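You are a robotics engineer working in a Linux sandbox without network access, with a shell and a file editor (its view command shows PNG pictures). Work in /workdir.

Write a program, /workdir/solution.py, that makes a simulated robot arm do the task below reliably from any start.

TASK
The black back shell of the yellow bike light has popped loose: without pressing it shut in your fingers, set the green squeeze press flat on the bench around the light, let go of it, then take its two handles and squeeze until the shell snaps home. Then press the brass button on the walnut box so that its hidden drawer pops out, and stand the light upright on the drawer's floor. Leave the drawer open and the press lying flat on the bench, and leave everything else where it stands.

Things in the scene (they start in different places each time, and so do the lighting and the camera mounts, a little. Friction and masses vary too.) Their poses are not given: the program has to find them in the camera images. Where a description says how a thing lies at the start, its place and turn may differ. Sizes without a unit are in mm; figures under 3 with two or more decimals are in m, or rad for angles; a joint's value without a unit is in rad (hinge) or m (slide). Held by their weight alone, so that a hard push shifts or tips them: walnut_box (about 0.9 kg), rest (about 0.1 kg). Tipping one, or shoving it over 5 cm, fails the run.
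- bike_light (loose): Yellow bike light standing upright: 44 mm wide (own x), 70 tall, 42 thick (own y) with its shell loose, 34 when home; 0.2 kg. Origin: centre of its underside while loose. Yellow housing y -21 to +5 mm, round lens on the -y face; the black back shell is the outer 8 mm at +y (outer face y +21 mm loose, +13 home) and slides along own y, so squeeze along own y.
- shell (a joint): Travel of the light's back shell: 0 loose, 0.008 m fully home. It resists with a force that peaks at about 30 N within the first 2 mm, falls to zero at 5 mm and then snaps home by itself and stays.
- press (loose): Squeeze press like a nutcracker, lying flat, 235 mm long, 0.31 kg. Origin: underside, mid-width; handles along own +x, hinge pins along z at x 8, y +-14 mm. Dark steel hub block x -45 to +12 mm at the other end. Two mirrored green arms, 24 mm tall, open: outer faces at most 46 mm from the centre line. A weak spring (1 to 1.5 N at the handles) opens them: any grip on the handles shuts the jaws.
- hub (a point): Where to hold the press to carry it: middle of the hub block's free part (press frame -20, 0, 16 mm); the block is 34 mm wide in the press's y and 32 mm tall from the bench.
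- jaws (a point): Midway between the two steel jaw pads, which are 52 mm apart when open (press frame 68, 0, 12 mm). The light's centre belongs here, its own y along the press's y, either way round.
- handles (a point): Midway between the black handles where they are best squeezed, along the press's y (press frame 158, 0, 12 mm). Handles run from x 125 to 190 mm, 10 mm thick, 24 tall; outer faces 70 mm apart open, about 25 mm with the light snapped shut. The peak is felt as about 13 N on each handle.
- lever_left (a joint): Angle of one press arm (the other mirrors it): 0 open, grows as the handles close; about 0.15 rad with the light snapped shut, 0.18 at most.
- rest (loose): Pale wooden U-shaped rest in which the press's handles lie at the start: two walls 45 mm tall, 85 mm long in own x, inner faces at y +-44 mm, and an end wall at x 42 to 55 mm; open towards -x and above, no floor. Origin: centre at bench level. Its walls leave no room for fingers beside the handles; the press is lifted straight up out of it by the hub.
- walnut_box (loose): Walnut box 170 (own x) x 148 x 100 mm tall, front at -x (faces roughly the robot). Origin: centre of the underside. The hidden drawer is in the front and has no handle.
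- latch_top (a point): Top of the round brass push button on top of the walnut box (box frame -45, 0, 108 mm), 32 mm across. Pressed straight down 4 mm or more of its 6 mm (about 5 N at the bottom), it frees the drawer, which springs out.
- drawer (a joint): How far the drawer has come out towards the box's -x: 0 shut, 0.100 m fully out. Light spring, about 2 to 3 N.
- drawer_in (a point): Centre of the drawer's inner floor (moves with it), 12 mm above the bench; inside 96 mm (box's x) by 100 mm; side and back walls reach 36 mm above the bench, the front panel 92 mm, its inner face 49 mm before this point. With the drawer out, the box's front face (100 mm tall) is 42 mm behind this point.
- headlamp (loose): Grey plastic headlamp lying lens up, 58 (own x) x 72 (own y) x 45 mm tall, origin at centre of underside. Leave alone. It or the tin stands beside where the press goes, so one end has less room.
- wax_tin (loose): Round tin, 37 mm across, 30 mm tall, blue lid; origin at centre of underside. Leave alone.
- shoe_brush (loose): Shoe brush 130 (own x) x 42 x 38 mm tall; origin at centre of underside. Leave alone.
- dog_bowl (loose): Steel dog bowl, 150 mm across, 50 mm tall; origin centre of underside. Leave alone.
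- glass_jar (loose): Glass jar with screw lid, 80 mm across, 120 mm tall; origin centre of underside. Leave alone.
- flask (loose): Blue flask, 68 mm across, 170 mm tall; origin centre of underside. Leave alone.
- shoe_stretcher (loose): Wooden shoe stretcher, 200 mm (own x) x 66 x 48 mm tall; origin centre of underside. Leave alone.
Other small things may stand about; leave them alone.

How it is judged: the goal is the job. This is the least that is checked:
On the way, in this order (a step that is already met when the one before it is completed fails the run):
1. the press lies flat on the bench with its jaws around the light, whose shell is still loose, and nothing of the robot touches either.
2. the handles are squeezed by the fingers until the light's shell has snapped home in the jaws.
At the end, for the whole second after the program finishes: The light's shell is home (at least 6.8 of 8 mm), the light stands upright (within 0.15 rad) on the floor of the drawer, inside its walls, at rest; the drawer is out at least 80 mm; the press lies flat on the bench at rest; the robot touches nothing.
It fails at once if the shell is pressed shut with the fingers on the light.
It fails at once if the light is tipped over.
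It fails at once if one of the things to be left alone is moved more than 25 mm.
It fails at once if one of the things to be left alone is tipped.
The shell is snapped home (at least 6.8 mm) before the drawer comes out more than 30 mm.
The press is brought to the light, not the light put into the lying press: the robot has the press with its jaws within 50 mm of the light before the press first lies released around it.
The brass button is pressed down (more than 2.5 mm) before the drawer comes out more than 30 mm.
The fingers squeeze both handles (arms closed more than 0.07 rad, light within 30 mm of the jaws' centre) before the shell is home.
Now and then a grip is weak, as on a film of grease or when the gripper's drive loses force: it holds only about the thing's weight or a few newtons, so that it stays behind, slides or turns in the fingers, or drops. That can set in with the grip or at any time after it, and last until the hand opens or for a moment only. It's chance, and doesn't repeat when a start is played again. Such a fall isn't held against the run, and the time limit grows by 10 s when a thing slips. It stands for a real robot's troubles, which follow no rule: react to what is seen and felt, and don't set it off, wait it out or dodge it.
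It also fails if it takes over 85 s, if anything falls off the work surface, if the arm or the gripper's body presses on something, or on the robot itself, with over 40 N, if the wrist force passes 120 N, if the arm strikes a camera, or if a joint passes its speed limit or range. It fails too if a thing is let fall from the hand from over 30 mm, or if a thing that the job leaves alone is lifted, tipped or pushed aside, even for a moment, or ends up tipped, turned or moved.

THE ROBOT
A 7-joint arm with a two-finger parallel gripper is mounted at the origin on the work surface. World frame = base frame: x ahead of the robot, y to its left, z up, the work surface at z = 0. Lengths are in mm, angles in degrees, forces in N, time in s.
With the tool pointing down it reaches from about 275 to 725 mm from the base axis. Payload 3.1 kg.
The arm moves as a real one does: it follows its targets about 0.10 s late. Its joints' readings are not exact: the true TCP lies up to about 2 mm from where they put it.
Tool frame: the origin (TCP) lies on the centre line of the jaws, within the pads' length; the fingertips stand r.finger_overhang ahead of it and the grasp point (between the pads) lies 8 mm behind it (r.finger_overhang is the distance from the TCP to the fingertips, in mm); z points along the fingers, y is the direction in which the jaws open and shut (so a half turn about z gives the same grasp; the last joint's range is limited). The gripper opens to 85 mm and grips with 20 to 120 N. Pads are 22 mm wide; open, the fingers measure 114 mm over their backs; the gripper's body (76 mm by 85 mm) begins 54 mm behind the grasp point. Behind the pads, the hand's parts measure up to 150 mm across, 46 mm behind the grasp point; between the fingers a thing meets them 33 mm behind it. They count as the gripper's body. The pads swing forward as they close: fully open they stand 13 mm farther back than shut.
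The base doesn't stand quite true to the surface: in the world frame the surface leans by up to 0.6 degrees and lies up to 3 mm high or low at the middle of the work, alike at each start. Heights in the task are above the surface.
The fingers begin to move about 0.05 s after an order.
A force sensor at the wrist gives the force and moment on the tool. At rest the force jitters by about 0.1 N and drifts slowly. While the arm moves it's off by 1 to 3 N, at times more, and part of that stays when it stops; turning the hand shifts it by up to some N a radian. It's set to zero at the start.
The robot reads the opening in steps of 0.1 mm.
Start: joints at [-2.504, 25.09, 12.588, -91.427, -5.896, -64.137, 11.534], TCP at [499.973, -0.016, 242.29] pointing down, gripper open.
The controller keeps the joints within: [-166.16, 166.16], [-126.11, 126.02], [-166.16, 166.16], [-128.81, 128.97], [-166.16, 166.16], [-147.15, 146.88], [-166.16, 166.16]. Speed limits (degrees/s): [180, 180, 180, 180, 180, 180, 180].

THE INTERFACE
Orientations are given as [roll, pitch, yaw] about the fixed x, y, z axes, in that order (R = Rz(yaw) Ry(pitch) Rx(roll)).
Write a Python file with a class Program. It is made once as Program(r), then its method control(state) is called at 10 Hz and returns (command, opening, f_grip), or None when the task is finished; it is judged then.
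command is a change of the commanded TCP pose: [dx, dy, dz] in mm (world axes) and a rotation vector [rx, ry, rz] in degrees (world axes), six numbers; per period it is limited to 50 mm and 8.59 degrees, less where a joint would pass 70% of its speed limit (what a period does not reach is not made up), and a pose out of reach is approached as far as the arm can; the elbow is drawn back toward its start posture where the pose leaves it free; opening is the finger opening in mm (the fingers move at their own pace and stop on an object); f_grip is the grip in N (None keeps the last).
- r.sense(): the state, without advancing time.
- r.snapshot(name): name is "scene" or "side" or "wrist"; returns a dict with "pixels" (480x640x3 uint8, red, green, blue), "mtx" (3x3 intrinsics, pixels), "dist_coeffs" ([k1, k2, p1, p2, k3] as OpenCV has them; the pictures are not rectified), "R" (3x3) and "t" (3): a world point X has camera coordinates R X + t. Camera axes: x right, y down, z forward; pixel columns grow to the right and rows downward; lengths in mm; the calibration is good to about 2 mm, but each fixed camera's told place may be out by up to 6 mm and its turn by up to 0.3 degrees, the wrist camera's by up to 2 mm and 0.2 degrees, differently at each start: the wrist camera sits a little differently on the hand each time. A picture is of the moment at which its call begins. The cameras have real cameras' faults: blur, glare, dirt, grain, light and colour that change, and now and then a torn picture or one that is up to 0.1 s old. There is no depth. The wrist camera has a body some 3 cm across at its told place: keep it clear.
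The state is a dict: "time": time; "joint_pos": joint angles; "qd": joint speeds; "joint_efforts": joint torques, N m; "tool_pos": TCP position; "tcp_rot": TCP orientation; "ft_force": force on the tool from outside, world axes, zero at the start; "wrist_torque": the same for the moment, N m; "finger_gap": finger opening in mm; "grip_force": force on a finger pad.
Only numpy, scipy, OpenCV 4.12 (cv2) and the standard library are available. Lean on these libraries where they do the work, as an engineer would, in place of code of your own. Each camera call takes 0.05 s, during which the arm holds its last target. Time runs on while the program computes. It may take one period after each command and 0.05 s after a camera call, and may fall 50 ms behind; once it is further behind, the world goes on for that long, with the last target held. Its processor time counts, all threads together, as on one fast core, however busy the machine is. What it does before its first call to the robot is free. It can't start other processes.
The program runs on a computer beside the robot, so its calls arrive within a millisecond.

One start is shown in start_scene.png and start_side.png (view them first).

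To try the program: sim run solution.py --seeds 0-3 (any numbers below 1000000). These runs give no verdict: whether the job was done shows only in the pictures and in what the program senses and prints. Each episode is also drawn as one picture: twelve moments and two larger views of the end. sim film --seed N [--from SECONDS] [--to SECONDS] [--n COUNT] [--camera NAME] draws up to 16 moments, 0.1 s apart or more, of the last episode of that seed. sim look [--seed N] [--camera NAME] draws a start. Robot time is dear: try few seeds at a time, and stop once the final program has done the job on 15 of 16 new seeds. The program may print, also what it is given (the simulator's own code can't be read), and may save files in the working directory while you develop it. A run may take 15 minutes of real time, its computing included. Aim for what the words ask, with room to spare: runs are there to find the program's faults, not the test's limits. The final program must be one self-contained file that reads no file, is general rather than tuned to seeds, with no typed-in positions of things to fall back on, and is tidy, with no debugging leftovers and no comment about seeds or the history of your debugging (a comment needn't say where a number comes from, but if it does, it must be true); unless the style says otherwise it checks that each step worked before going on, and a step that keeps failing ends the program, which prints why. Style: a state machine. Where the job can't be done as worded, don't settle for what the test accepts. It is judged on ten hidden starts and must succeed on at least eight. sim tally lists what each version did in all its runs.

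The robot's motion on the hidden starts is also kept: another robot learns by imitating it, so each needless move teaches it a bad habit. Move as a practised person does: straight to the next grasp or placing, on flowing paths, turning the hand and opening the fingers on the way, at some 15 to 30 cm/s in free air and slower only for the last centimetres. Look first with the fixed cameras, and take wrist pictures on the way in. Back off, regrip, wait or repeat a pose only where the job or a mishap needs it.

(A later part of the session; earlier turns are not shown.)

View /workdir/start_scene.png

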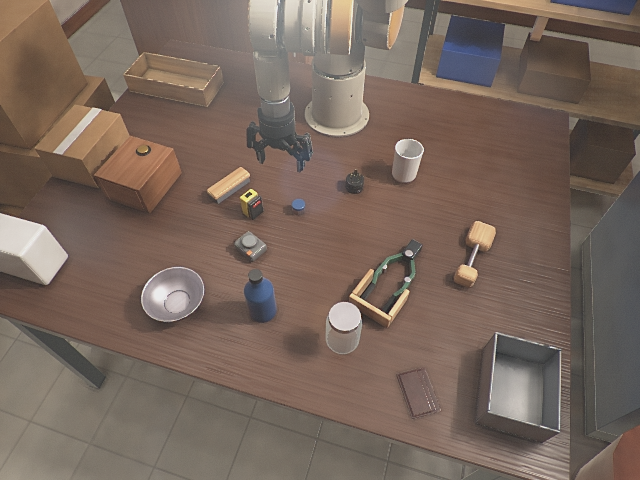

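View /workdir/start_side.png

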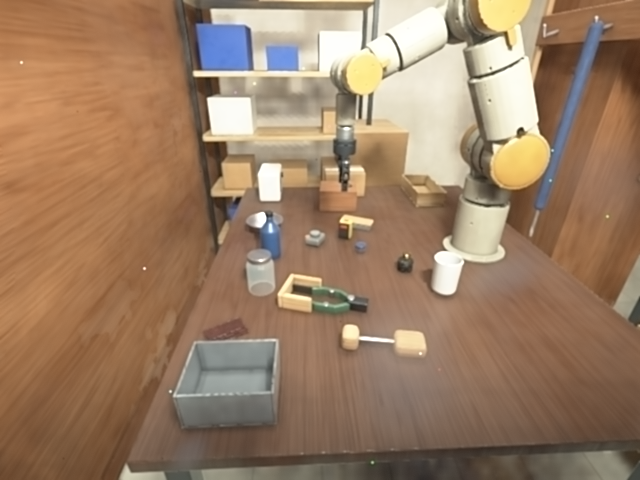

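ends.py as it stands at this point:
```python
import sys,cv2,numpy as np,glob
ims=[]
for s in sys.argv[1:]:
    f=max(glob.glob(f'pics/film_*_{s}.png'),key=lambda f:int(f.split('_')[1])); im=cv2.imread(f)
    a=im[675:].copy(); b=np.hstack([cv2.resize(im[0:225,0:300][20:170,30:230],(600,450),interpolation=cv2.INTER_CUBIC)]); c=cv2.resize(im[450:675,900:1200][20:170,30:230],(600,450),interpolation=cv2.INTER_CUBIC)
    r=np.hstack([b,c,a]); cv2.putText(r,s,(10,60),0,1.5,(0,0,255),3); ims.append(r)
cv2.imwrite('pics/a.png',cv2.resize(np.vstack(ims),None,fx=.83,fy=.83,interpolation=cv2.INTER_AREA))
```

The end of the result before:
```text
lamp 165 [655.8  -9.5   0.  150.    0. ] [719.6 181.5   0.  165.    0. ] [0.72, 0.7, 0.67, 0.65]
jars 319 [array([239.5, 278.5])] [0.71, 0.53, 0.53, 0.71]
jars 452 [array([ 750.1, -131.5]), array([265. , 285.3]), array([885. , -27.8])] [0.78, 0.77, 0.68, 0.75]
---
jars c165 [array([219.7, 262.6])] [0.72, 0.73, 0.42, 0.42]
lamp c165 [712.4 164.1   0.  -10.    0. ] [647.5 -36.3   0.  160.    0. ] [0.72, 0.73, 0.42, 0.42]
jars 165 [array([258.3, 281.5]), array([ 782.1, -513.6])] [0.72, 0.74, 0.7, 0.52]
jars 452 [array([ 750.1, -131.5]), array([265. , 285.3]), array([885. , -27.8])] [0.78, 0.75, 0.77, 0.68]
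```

```bash
cd /workdir && cp sol_c.py solution.py && sed -n '/^# In the order of search/,/^BESIDE/p' solution.py; grep -n -i "seed\|debug\|print(\|open(" solution.py; awk 'length>120{print FNR": "length}' solution.py; md5sum solution.py; sim run solution.py --seeds 600-603 && python3 ends.py 600 601 602 603
```

View /workdir/pics/a.png

```text
# In the order of search. Other pale things that stand about may be taken for the jar, so up to three are kept.
SOUGHT = {"light": Sought(LIGHT_LOOSE, ("yellow", "dark"), 22, (0, -8, 45), 22, range(0, 360, 30), tries=5, checks=4,
                          edge_weight=0.15, least_score=0.45),
          "press": Sought(PRESS + REST, ("green",), 55, (68, 0, 15), 45, range(-90, 91, 15), tries=4, checks=8,
                          least_score=0.4),
          "box": Sought(BOX, ("orange", "pale"), 90, (0, 0, 85), 50, range(-48, 49, 12), tries=4, checks=12,
                        least_score=0.4),
          "flask": Sought(FLASK, ("blue",), 50, (0, 0, 70), 30),
          "bowl": Sought(BOWL, ("grey",), 75, (0, 0, 45), 40),
          "tin": Sought(TIN, ("blue",), 18, (0, 0, 28), 10),
          "brush": Sought(BRUSH, ("pale",), 35, (0, 0, 35), 30, range(0, 180, 20), tries=3),
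          "jar": Sought(JAR, ("grey", "pale"), 55, (0, 0, 80), 40),
          "second jar": Sought(JAR, ("grey", "pale"), 55, (0, 0, 80), 40, least_score=0.58),
          "third jar": Sought(JAR, ("grey", "pale"), 55, (0, 0, 80), 40, least_score=0.58),
          "headlamp": Sought(HEADLAMP, ("grey",), 35, (0, 0, 30), 15, range(0, 180, 30), tries=4)}
MAIN_THINGS = ("light", "press", "box")
BESIDE_LIGHT = ("tin", "headlamp", "brush")
739:                    print(f"Gave up in state {name}: {mishap}.")
741:                print(f"In state {name}: {mishap}; going on with {mishap.next_state}.")
61fa3eb5f2c48e809d2cb68e16e91f1e  solution.py
seed 600: ran (24.01 s, 0.81 s of it while the program computed)
  peaks (forces smoothed over 0.04 s; joint_speed as a share of its limit): {'wrist_N': 28.58, 'joint_speed': 0.28}
seed 601: ran (23.35 s, 0.65 s of it while the program computed)
  peaks (forces smoothed over 0.04 s; joint_speed as a share of its limit): {'wrist_N': 24.85, 'joint_speed': 0.37}
seed 602: ran (28.21 s, 0.66 s of it while the program computed)
  peaks (forces smoothed over 0.04 s; joint_speed as a share of its limit): {'wrist_N': 28.51, 'joint_speed': 0.36}
seed 603: ran (29.33 s, 0.68 s of it while the program computed)
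  peaks (forces smoothed over 0.04 s; joint_speed as a share of its limit): {'wrist_N': 31.44, 'joint_speed': 0.36}
seed 600 drawn, picture: /workdir/pics/film_108_600.png
seed 601 drawn, picture: /workdir/pics/film_108_601.png
seed 602 drawn, picture: /workdir/pics/film_108_602.png
seed 603 drawn, picture: /workdir/pics/film_108_603.png
4 run
```

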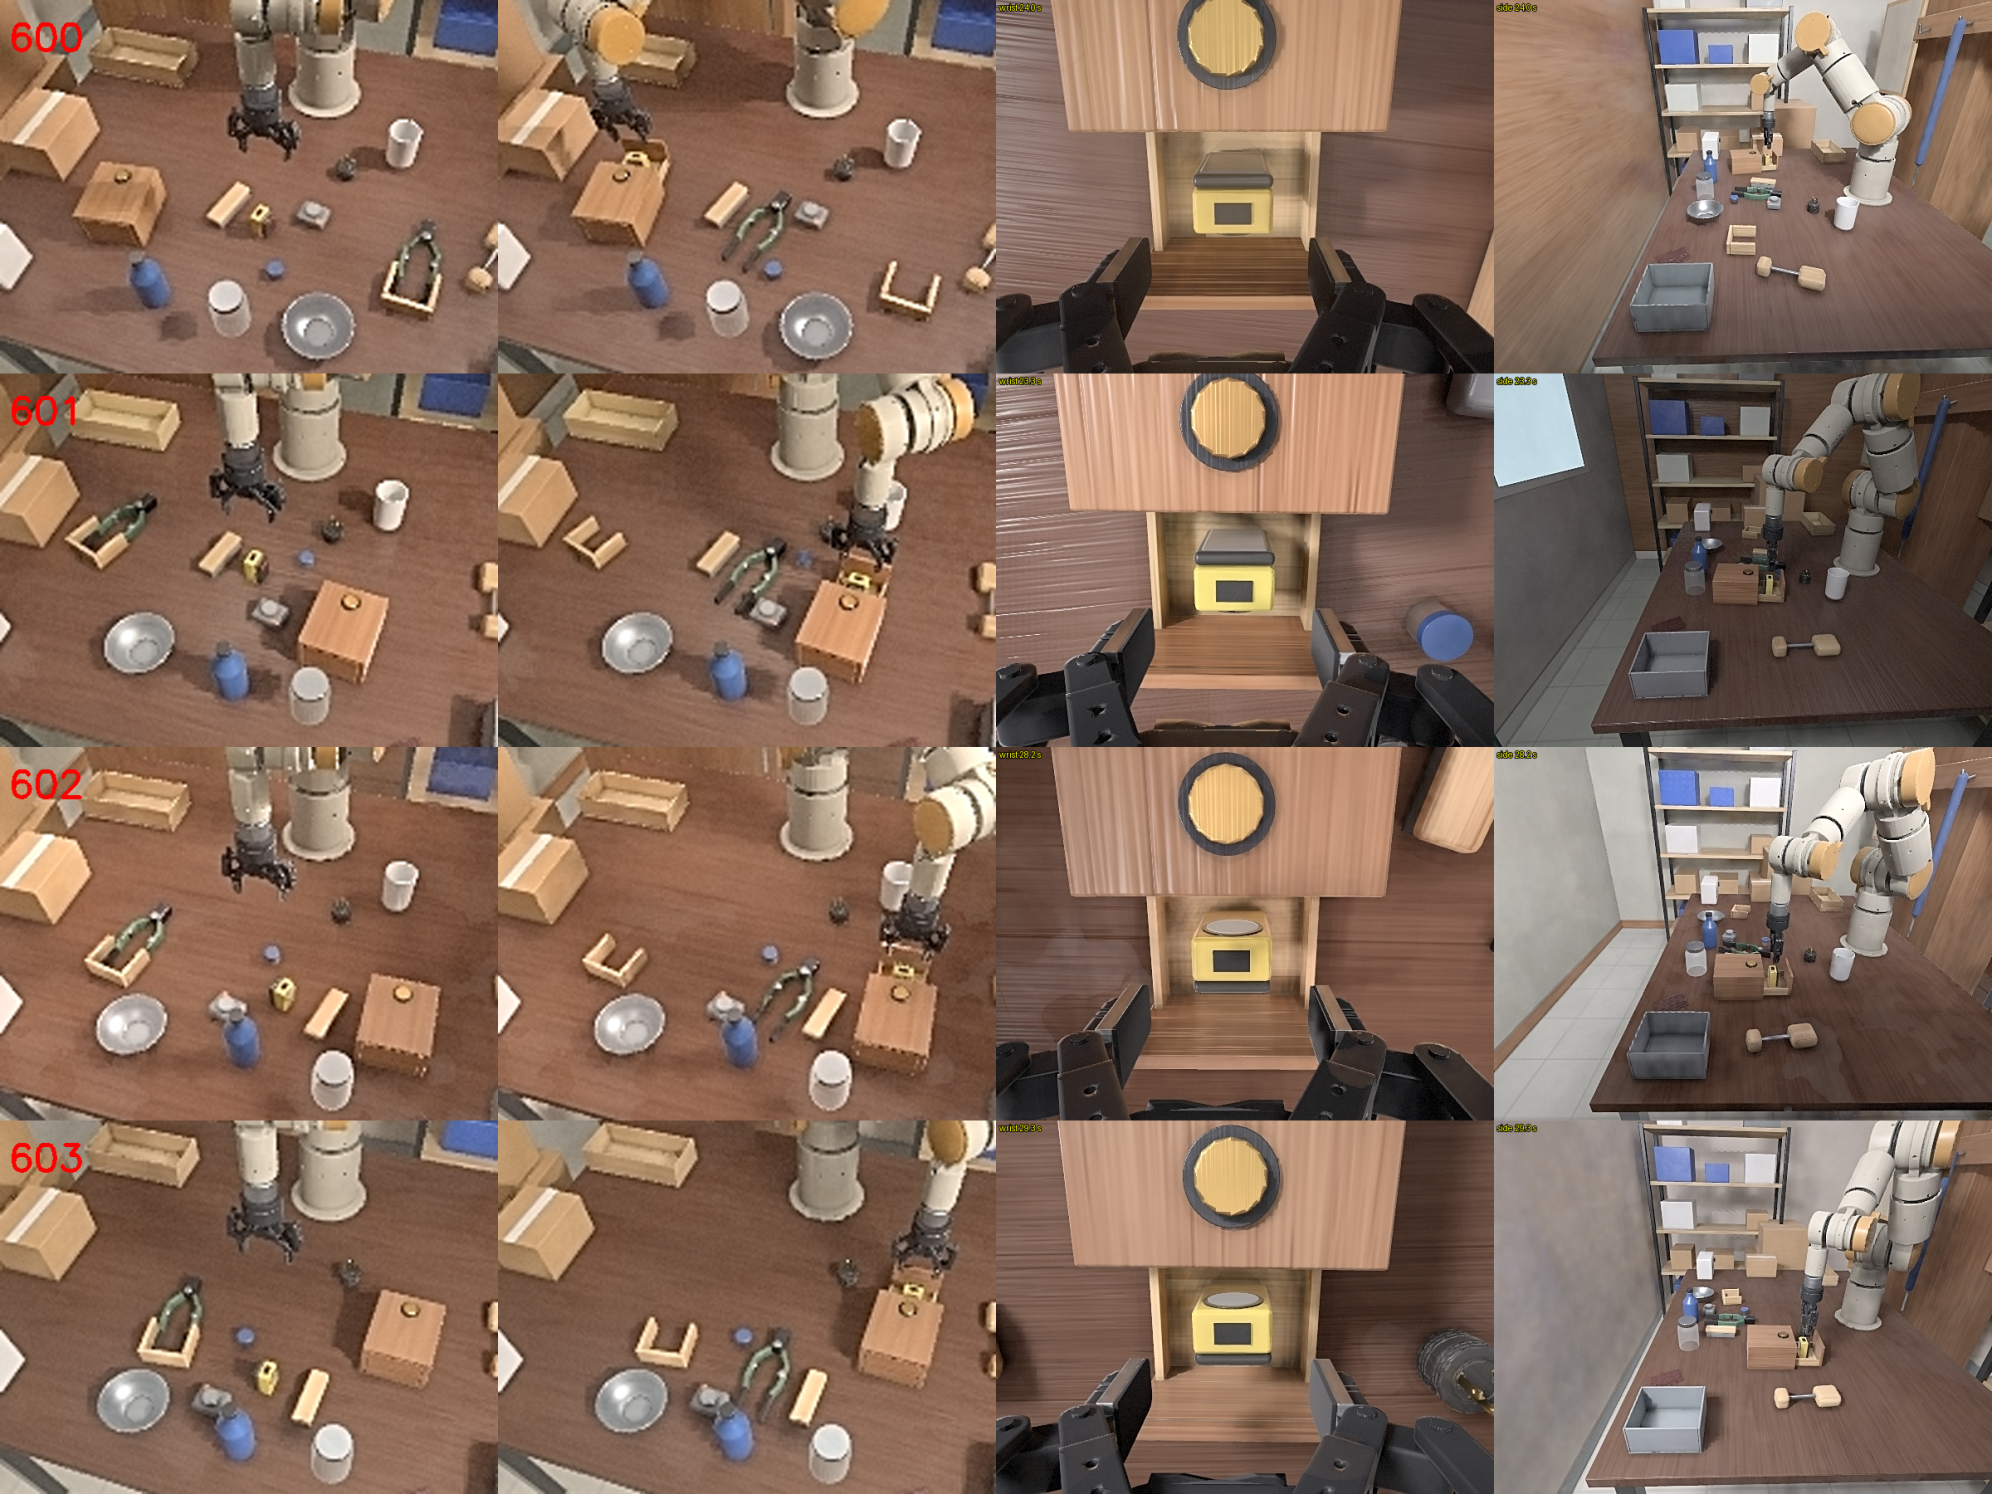

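```bash
cd /workdir && sim run solution.py --seeds 604-607 && python3 ends.py 604 605 606 607; sim tally | tail -1
```

View /workdir/pics/a.png

View /workdir/pics/film_108_603.png

```text
seed 604: ran (24.9 s, 0.7 s of it while the program computed)
  peaks (forces smoothed over 0.04 s; joint_speed as a share of its limit): {'wrist_N': 18.18, 'joint_speed': 0.35}
seed 605: ran (29.85 s, 0.75 s of it while the program computed)
  peaks (forces smoothed over 0.04 s; joint_speed as a share of its limit): {'wrist_N': 24.41, 'joint_speed': 0.35}
seed 606: ran (23.42 s, 0.62 s of it while the program computed)
  peaks (forces smoothed over 0.04 s; joint_speed as a share of its limit): {'wrist_N': 32.89, 'joint_speed': 0.35}
seed 607: ran (24.28 s, 0.78 s of it while the program computed)
  peaks (forces smoothed over 0.04 s; joint_speed as a share of its limit): {'wrist_N': 20.47, 'joint_speed': 0.37}
seed 604 drawn, picture: /workdir/pics/film_112_604.png
seed 605 drawn, picture: /workdir/pics/film_112_605.png
seed 606 drawn, picture: /workdir/pics/film_112_606.png
seed 607 drawn, picture: /workdir/pics/film_112_607.png
4 run
version 28, solution.py as it stands: 8 runs, on seeds 600-607; peak wrist force 33 N, highest fall 2 mm, largest shift of a thing to be left alone 2 mm
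```

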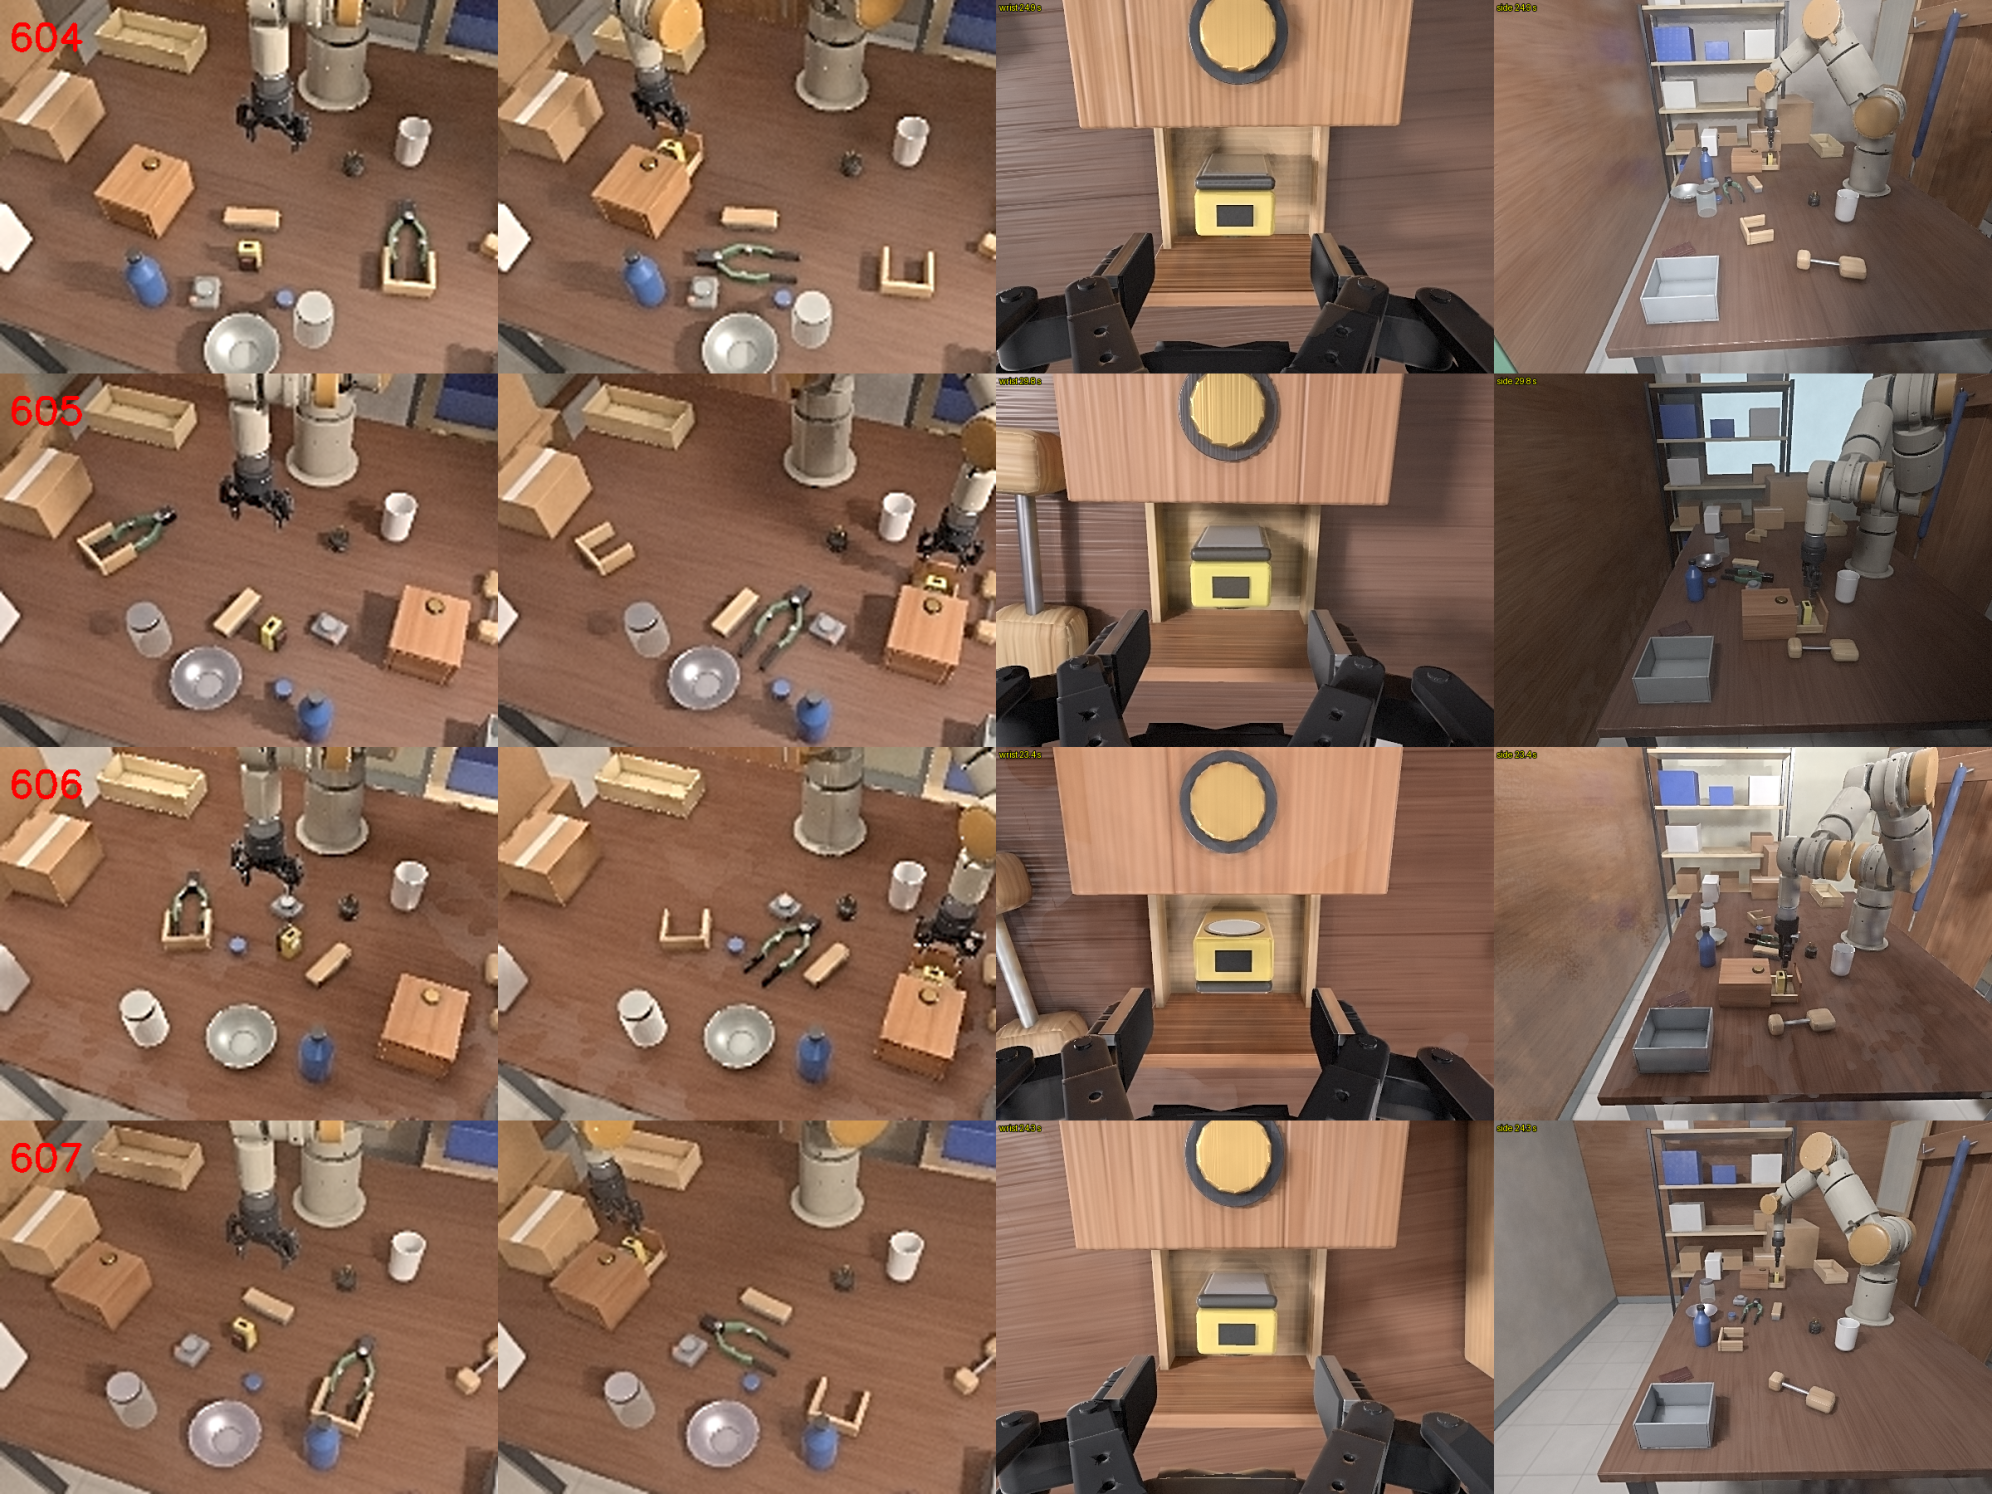

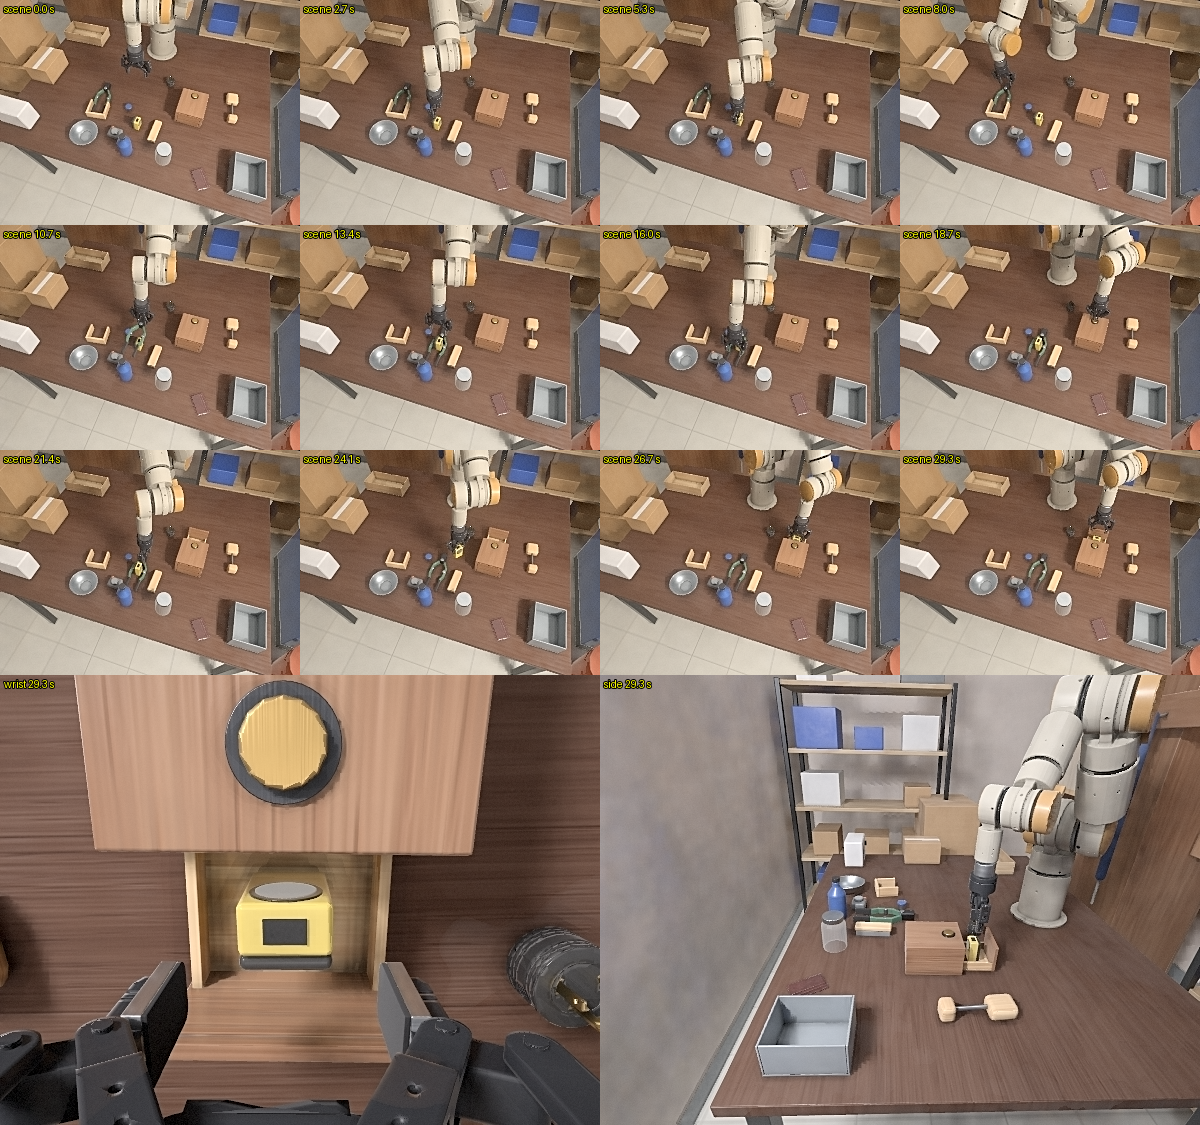

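```bash
cd /workdir && sim run solution.py --seeds 608-611 && python3 ends.py 608 609 610 611
```

View /workdir/pics/a.png

```text
seed 608: ran (23.82 s, 0.68 s of it while the program computed)
  peaks (forces smoothed over 0.04 s; joint_speed as a share of its limit): {'wrist_N': 24.94, 'joint_speed': 0.35}
seed 609: ran (23.79 s, 0.79 s of it while the program computed)
  peaks (forces smoothed over 0.04 s; joint_speed as a share of its limit): {'wrist_N': 23.1, 'joint_speed': 0.28}
seed 610: ran (23.99 s, 0.79 s of it while the program computed)
  peaks (forces smoothed over 0.04 s; joint_speed as a share of its limit): {'wrist_N': 21.26, 'joint_speed': 0.36}
seed 611: ran (23.5 s, 0.6 s of it while the program computed)
  peaks (forces smoothed over 0.04 s; joint_speed as a share of its limit): {'wrist_N': 20.49, 'joint_speed': 0.29}
seed 608 drawn, picture: /workdir/pics/film_116_608.png
seed 609 drawn, picture: /workdir/pics/film_116_609.png
seed 610 drawn, picture: /workdir/pics/film_116_610.png
seed 611 drawn, picture: /workdir/pics/film_116_611.png
4 run
```

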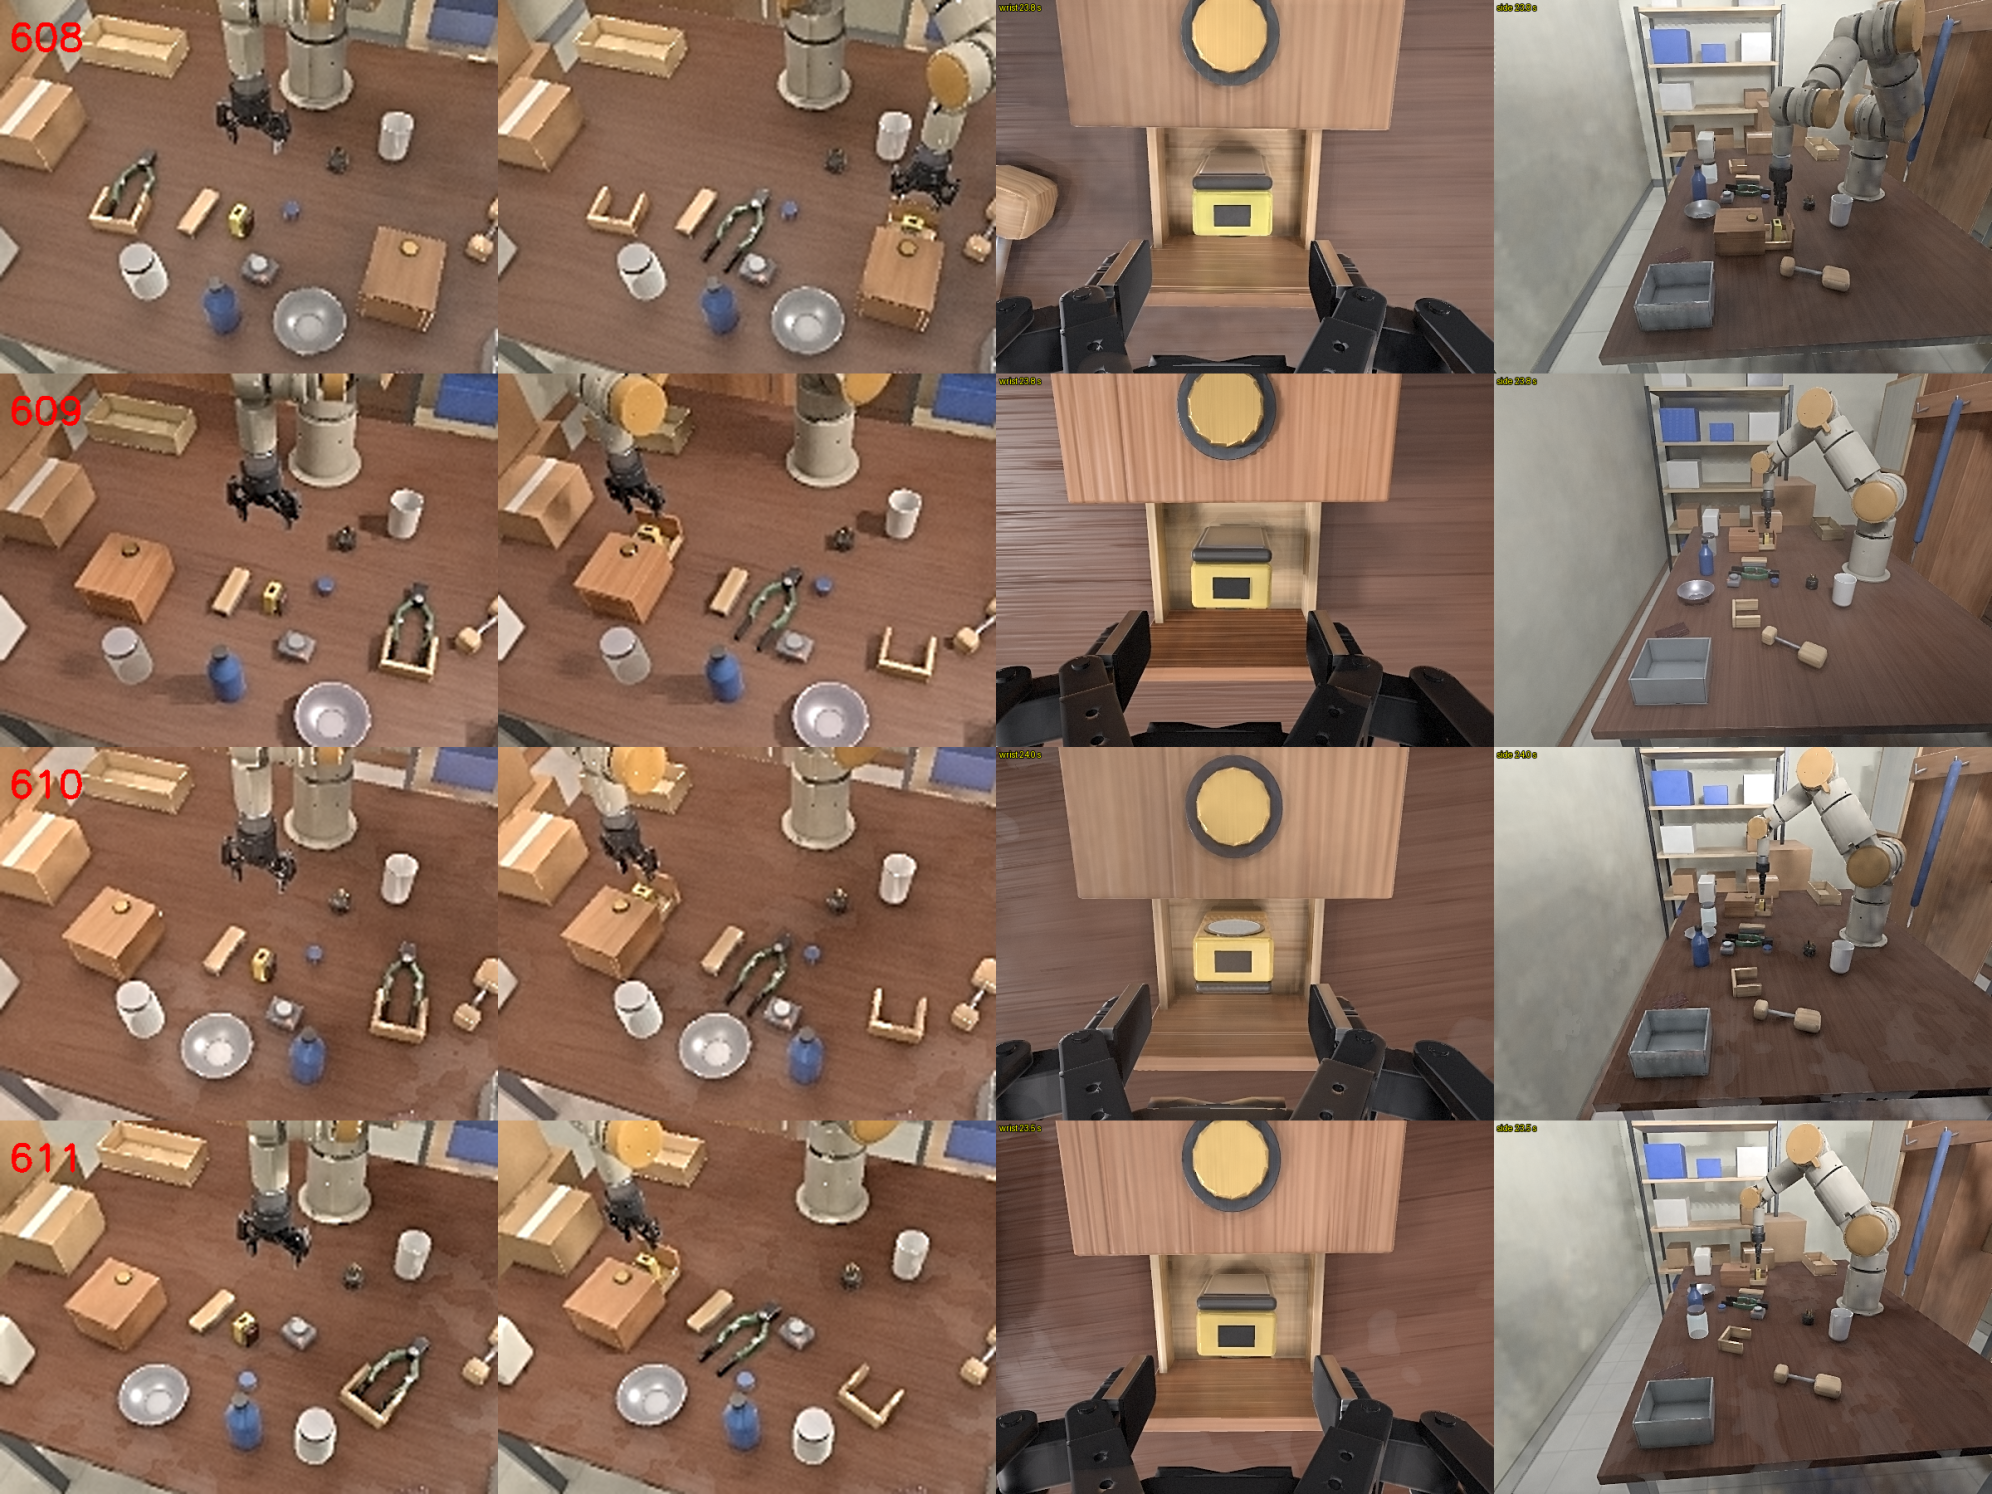

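```bash
cd /workdir && sim run solution.py --seeds 612-615 && python3 ends.py 612 613 614 615; sim tally | tail -20; md5sum solution.py
```

View /workdir/pics/a.png

```text
seed 612: ran (29.21 s, 0.76 s of it while the program computed)
  peaks (forces smoothed over 0.04 s; joint_speed as a share of its limit): {'wrist_N': 19.25, 'joint_speed': 0.34}
  printed:
    In state lay_press: the grip on the press has weakened; going on with mind_grip.
    In state stow_light: the grip on the light has weakened; going on with mind_grip.
seed 613: ran (25.9 s, 0.85 s of it while the program computed)
  peaks (forces smoothed over 0.04 s; joint_speed as a share of its limit): {'wrist_N': 22.08, 'joint_speed': 0.34}
seed 614: ran (25.31 s, 0.71 s of it while the program computed)
  peaks (forces smoothed over 0.04 s; joint_speed as a share of its limit): {'wrist_N': 29.24, 'joint_speed': 0.36}
seed 615: ran (22.5 s, 0.65 s of it while the program computed)
  peaks (forces smoothed over 0.04 s; joint_speed as a share of its limit): {'wrist_N': 26.31, 'joint_speed': 0.26}
seed 612 drawn, picture: /workdir/pics/film_120_612.png
seed 613 drawn, picture: /workdir/pics/film_120_613.png
seed 614 drawn, picture: /workdir/pics/film_120_614.png
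seed 615 drawn, picture: /workdir/pics/film_120_615.png
4 run
versions 1-16: 73 runs
version 17, fd.py: 1 runs, on seeds 8; peak wrist force 26 N, highest fall 32 mm, largest shift of a thing to be left alone 0 mm
version 18, fc.py: 1 runs, on seeds 10; peak wrist force 27 N, highest fall 0 mm, largest shift of a thing to be left alone 2 mm
version 19, fb.py: 1 runs, on seeds 9; peak wrist force 23 N, highest fall 0 mm, largest shift of a thing to be left alone 2 mm
version 20, fa.py: 1 runs, on seeds 5; peak wrist force 29 N, highest fall 44 mm, largest shift of a thing to be left alone 9 mm
version 21, fd.py: 1 runs, on seeds 11; peak wrist force 21 N, highest fall 0 mm, largest shift of a thing to be left alone 0 mm
version 22, solution.py: 8 runs, on seeds 200-207; peak wrist force 36 N, highest fall 1 mm, largest shift of a thing to be left alone 3 mm
version 23, solution.py: 8 runs, on seeds 500-507; peak wrist force 38 N, highest fall 1 mm, largest shift of a thing to be left alone 2 mm
version 24, dev.py: 1 runs, on seeds 506; peak wrist force 25 N, highest fall 0 mm, largest shift of a thing to be left alone 3 mm
version 25, dev.py: 1 runs, on seeds 506; peak wrist force 26 N, highest fall 0 mm, largest shift of a thing to be left alone 2 mm
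version 26, dev.py: 4 runs, on seeds 329,331,397,458; peak wrist force 26 N, highest fall 1 mm, largest shift of a thing to be left alone 1 mm
version 27, dev.py: 4 runs, on seeds 314,321,331,506; peak wrist force 30 N, highest fall 0 mm, largest shift of a thing to be left alone 1 mm
version 28, solution.py as it stands: 16 runs, on seeds 600-615; peak wrist force 33 N, highest fall 2 mm, largest shift of a thing to be left alone 2 mm
61fa3eb5f2c48e809d2cb68e16e91f1e  solution.py
```

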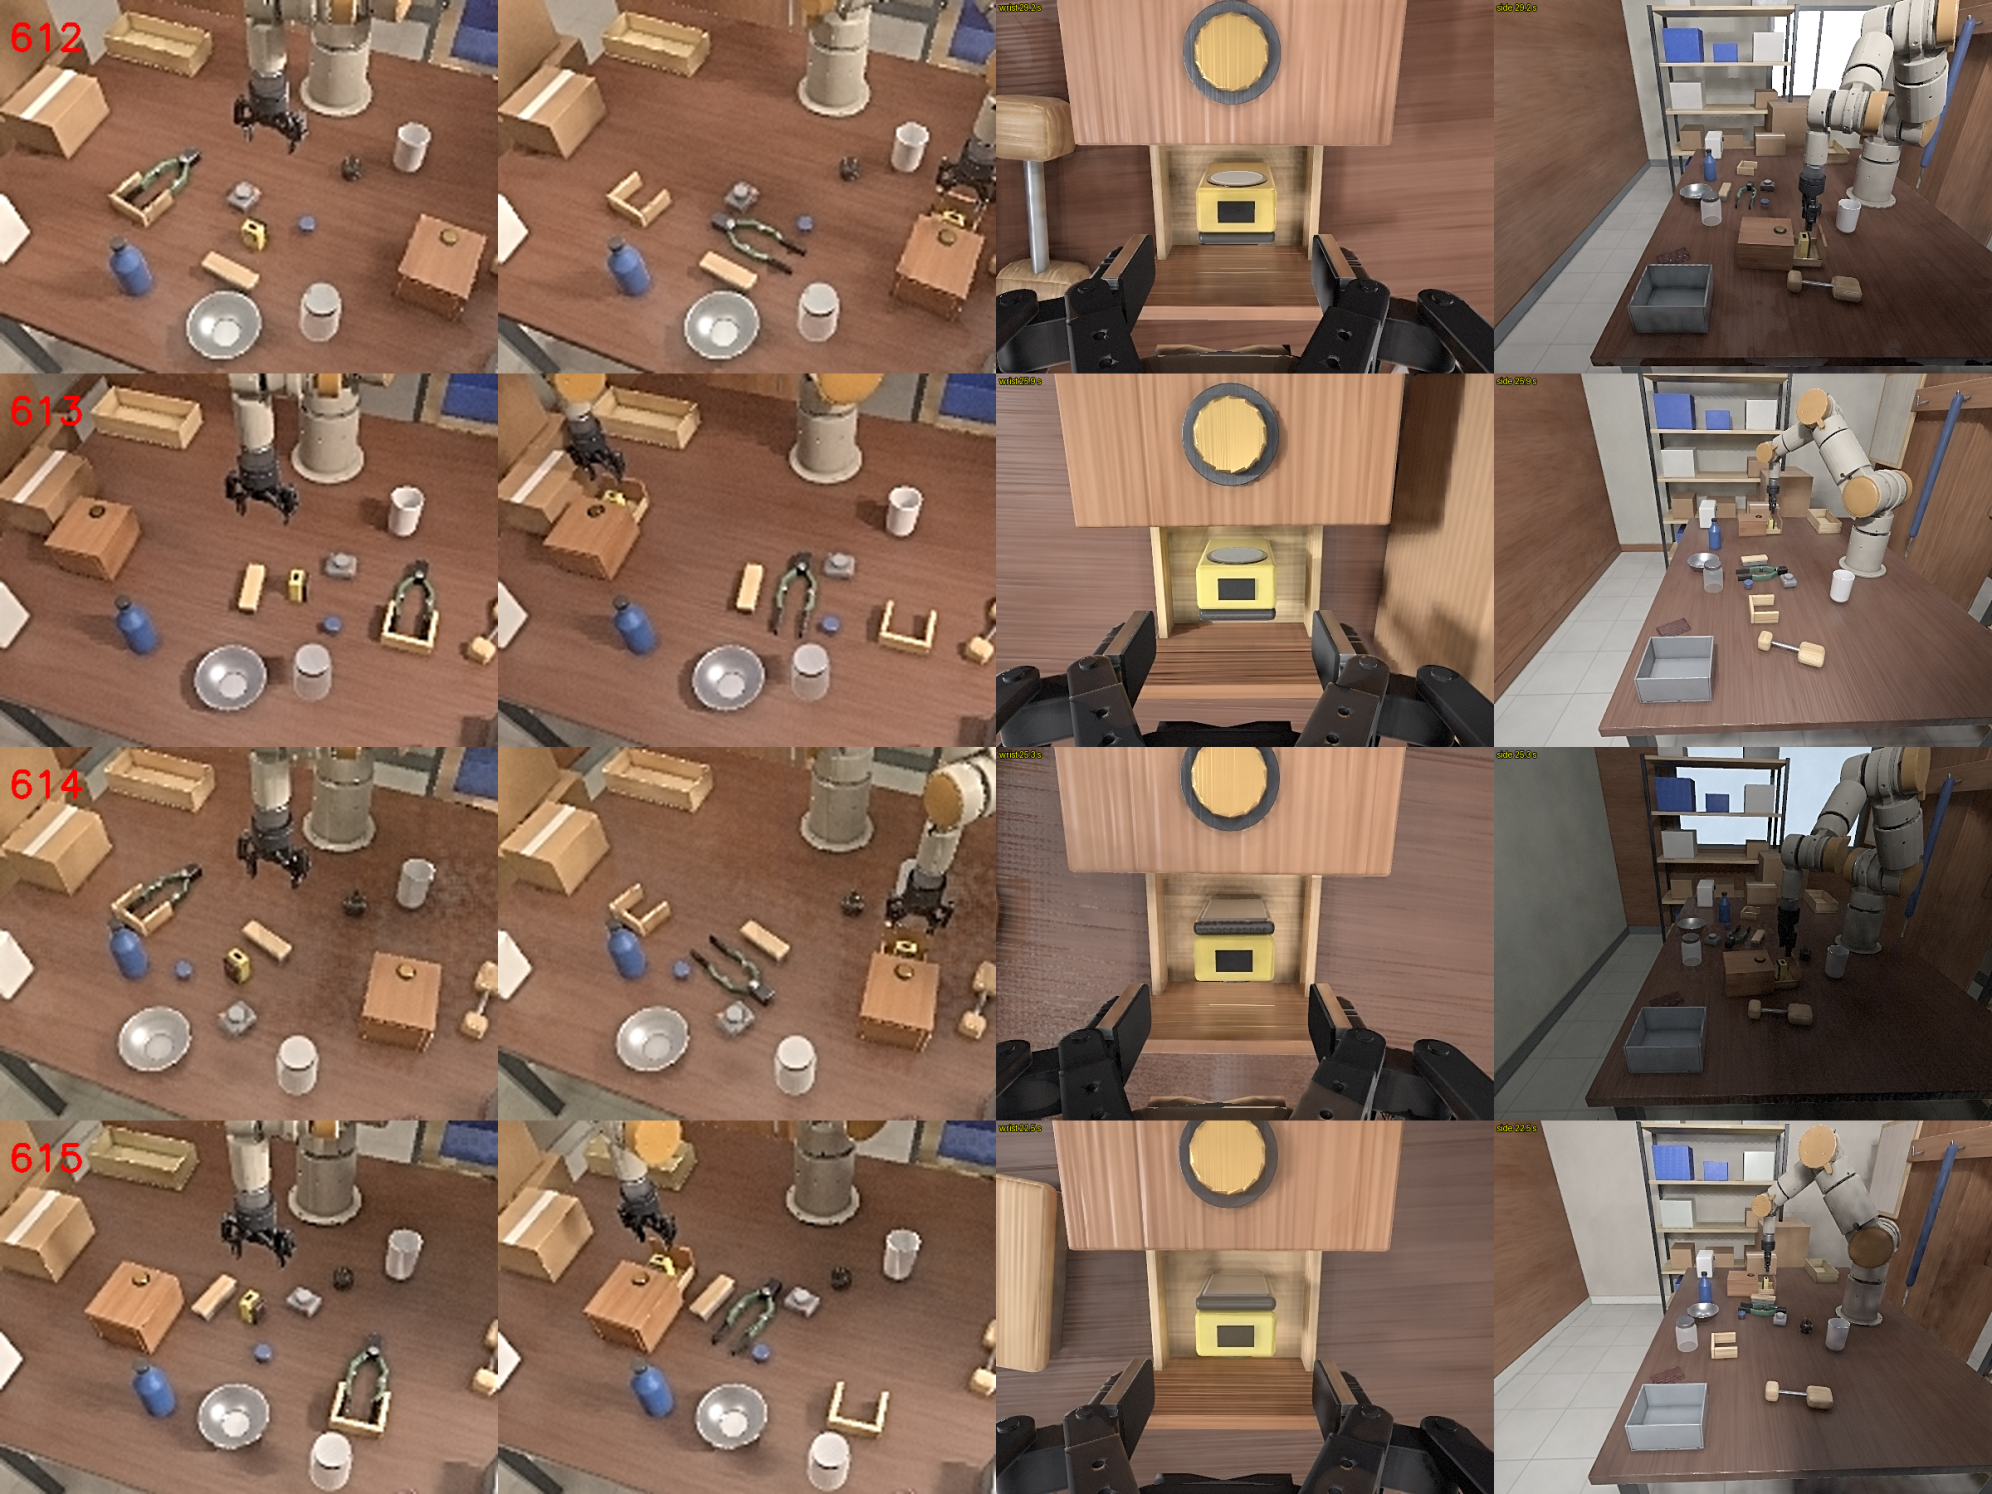

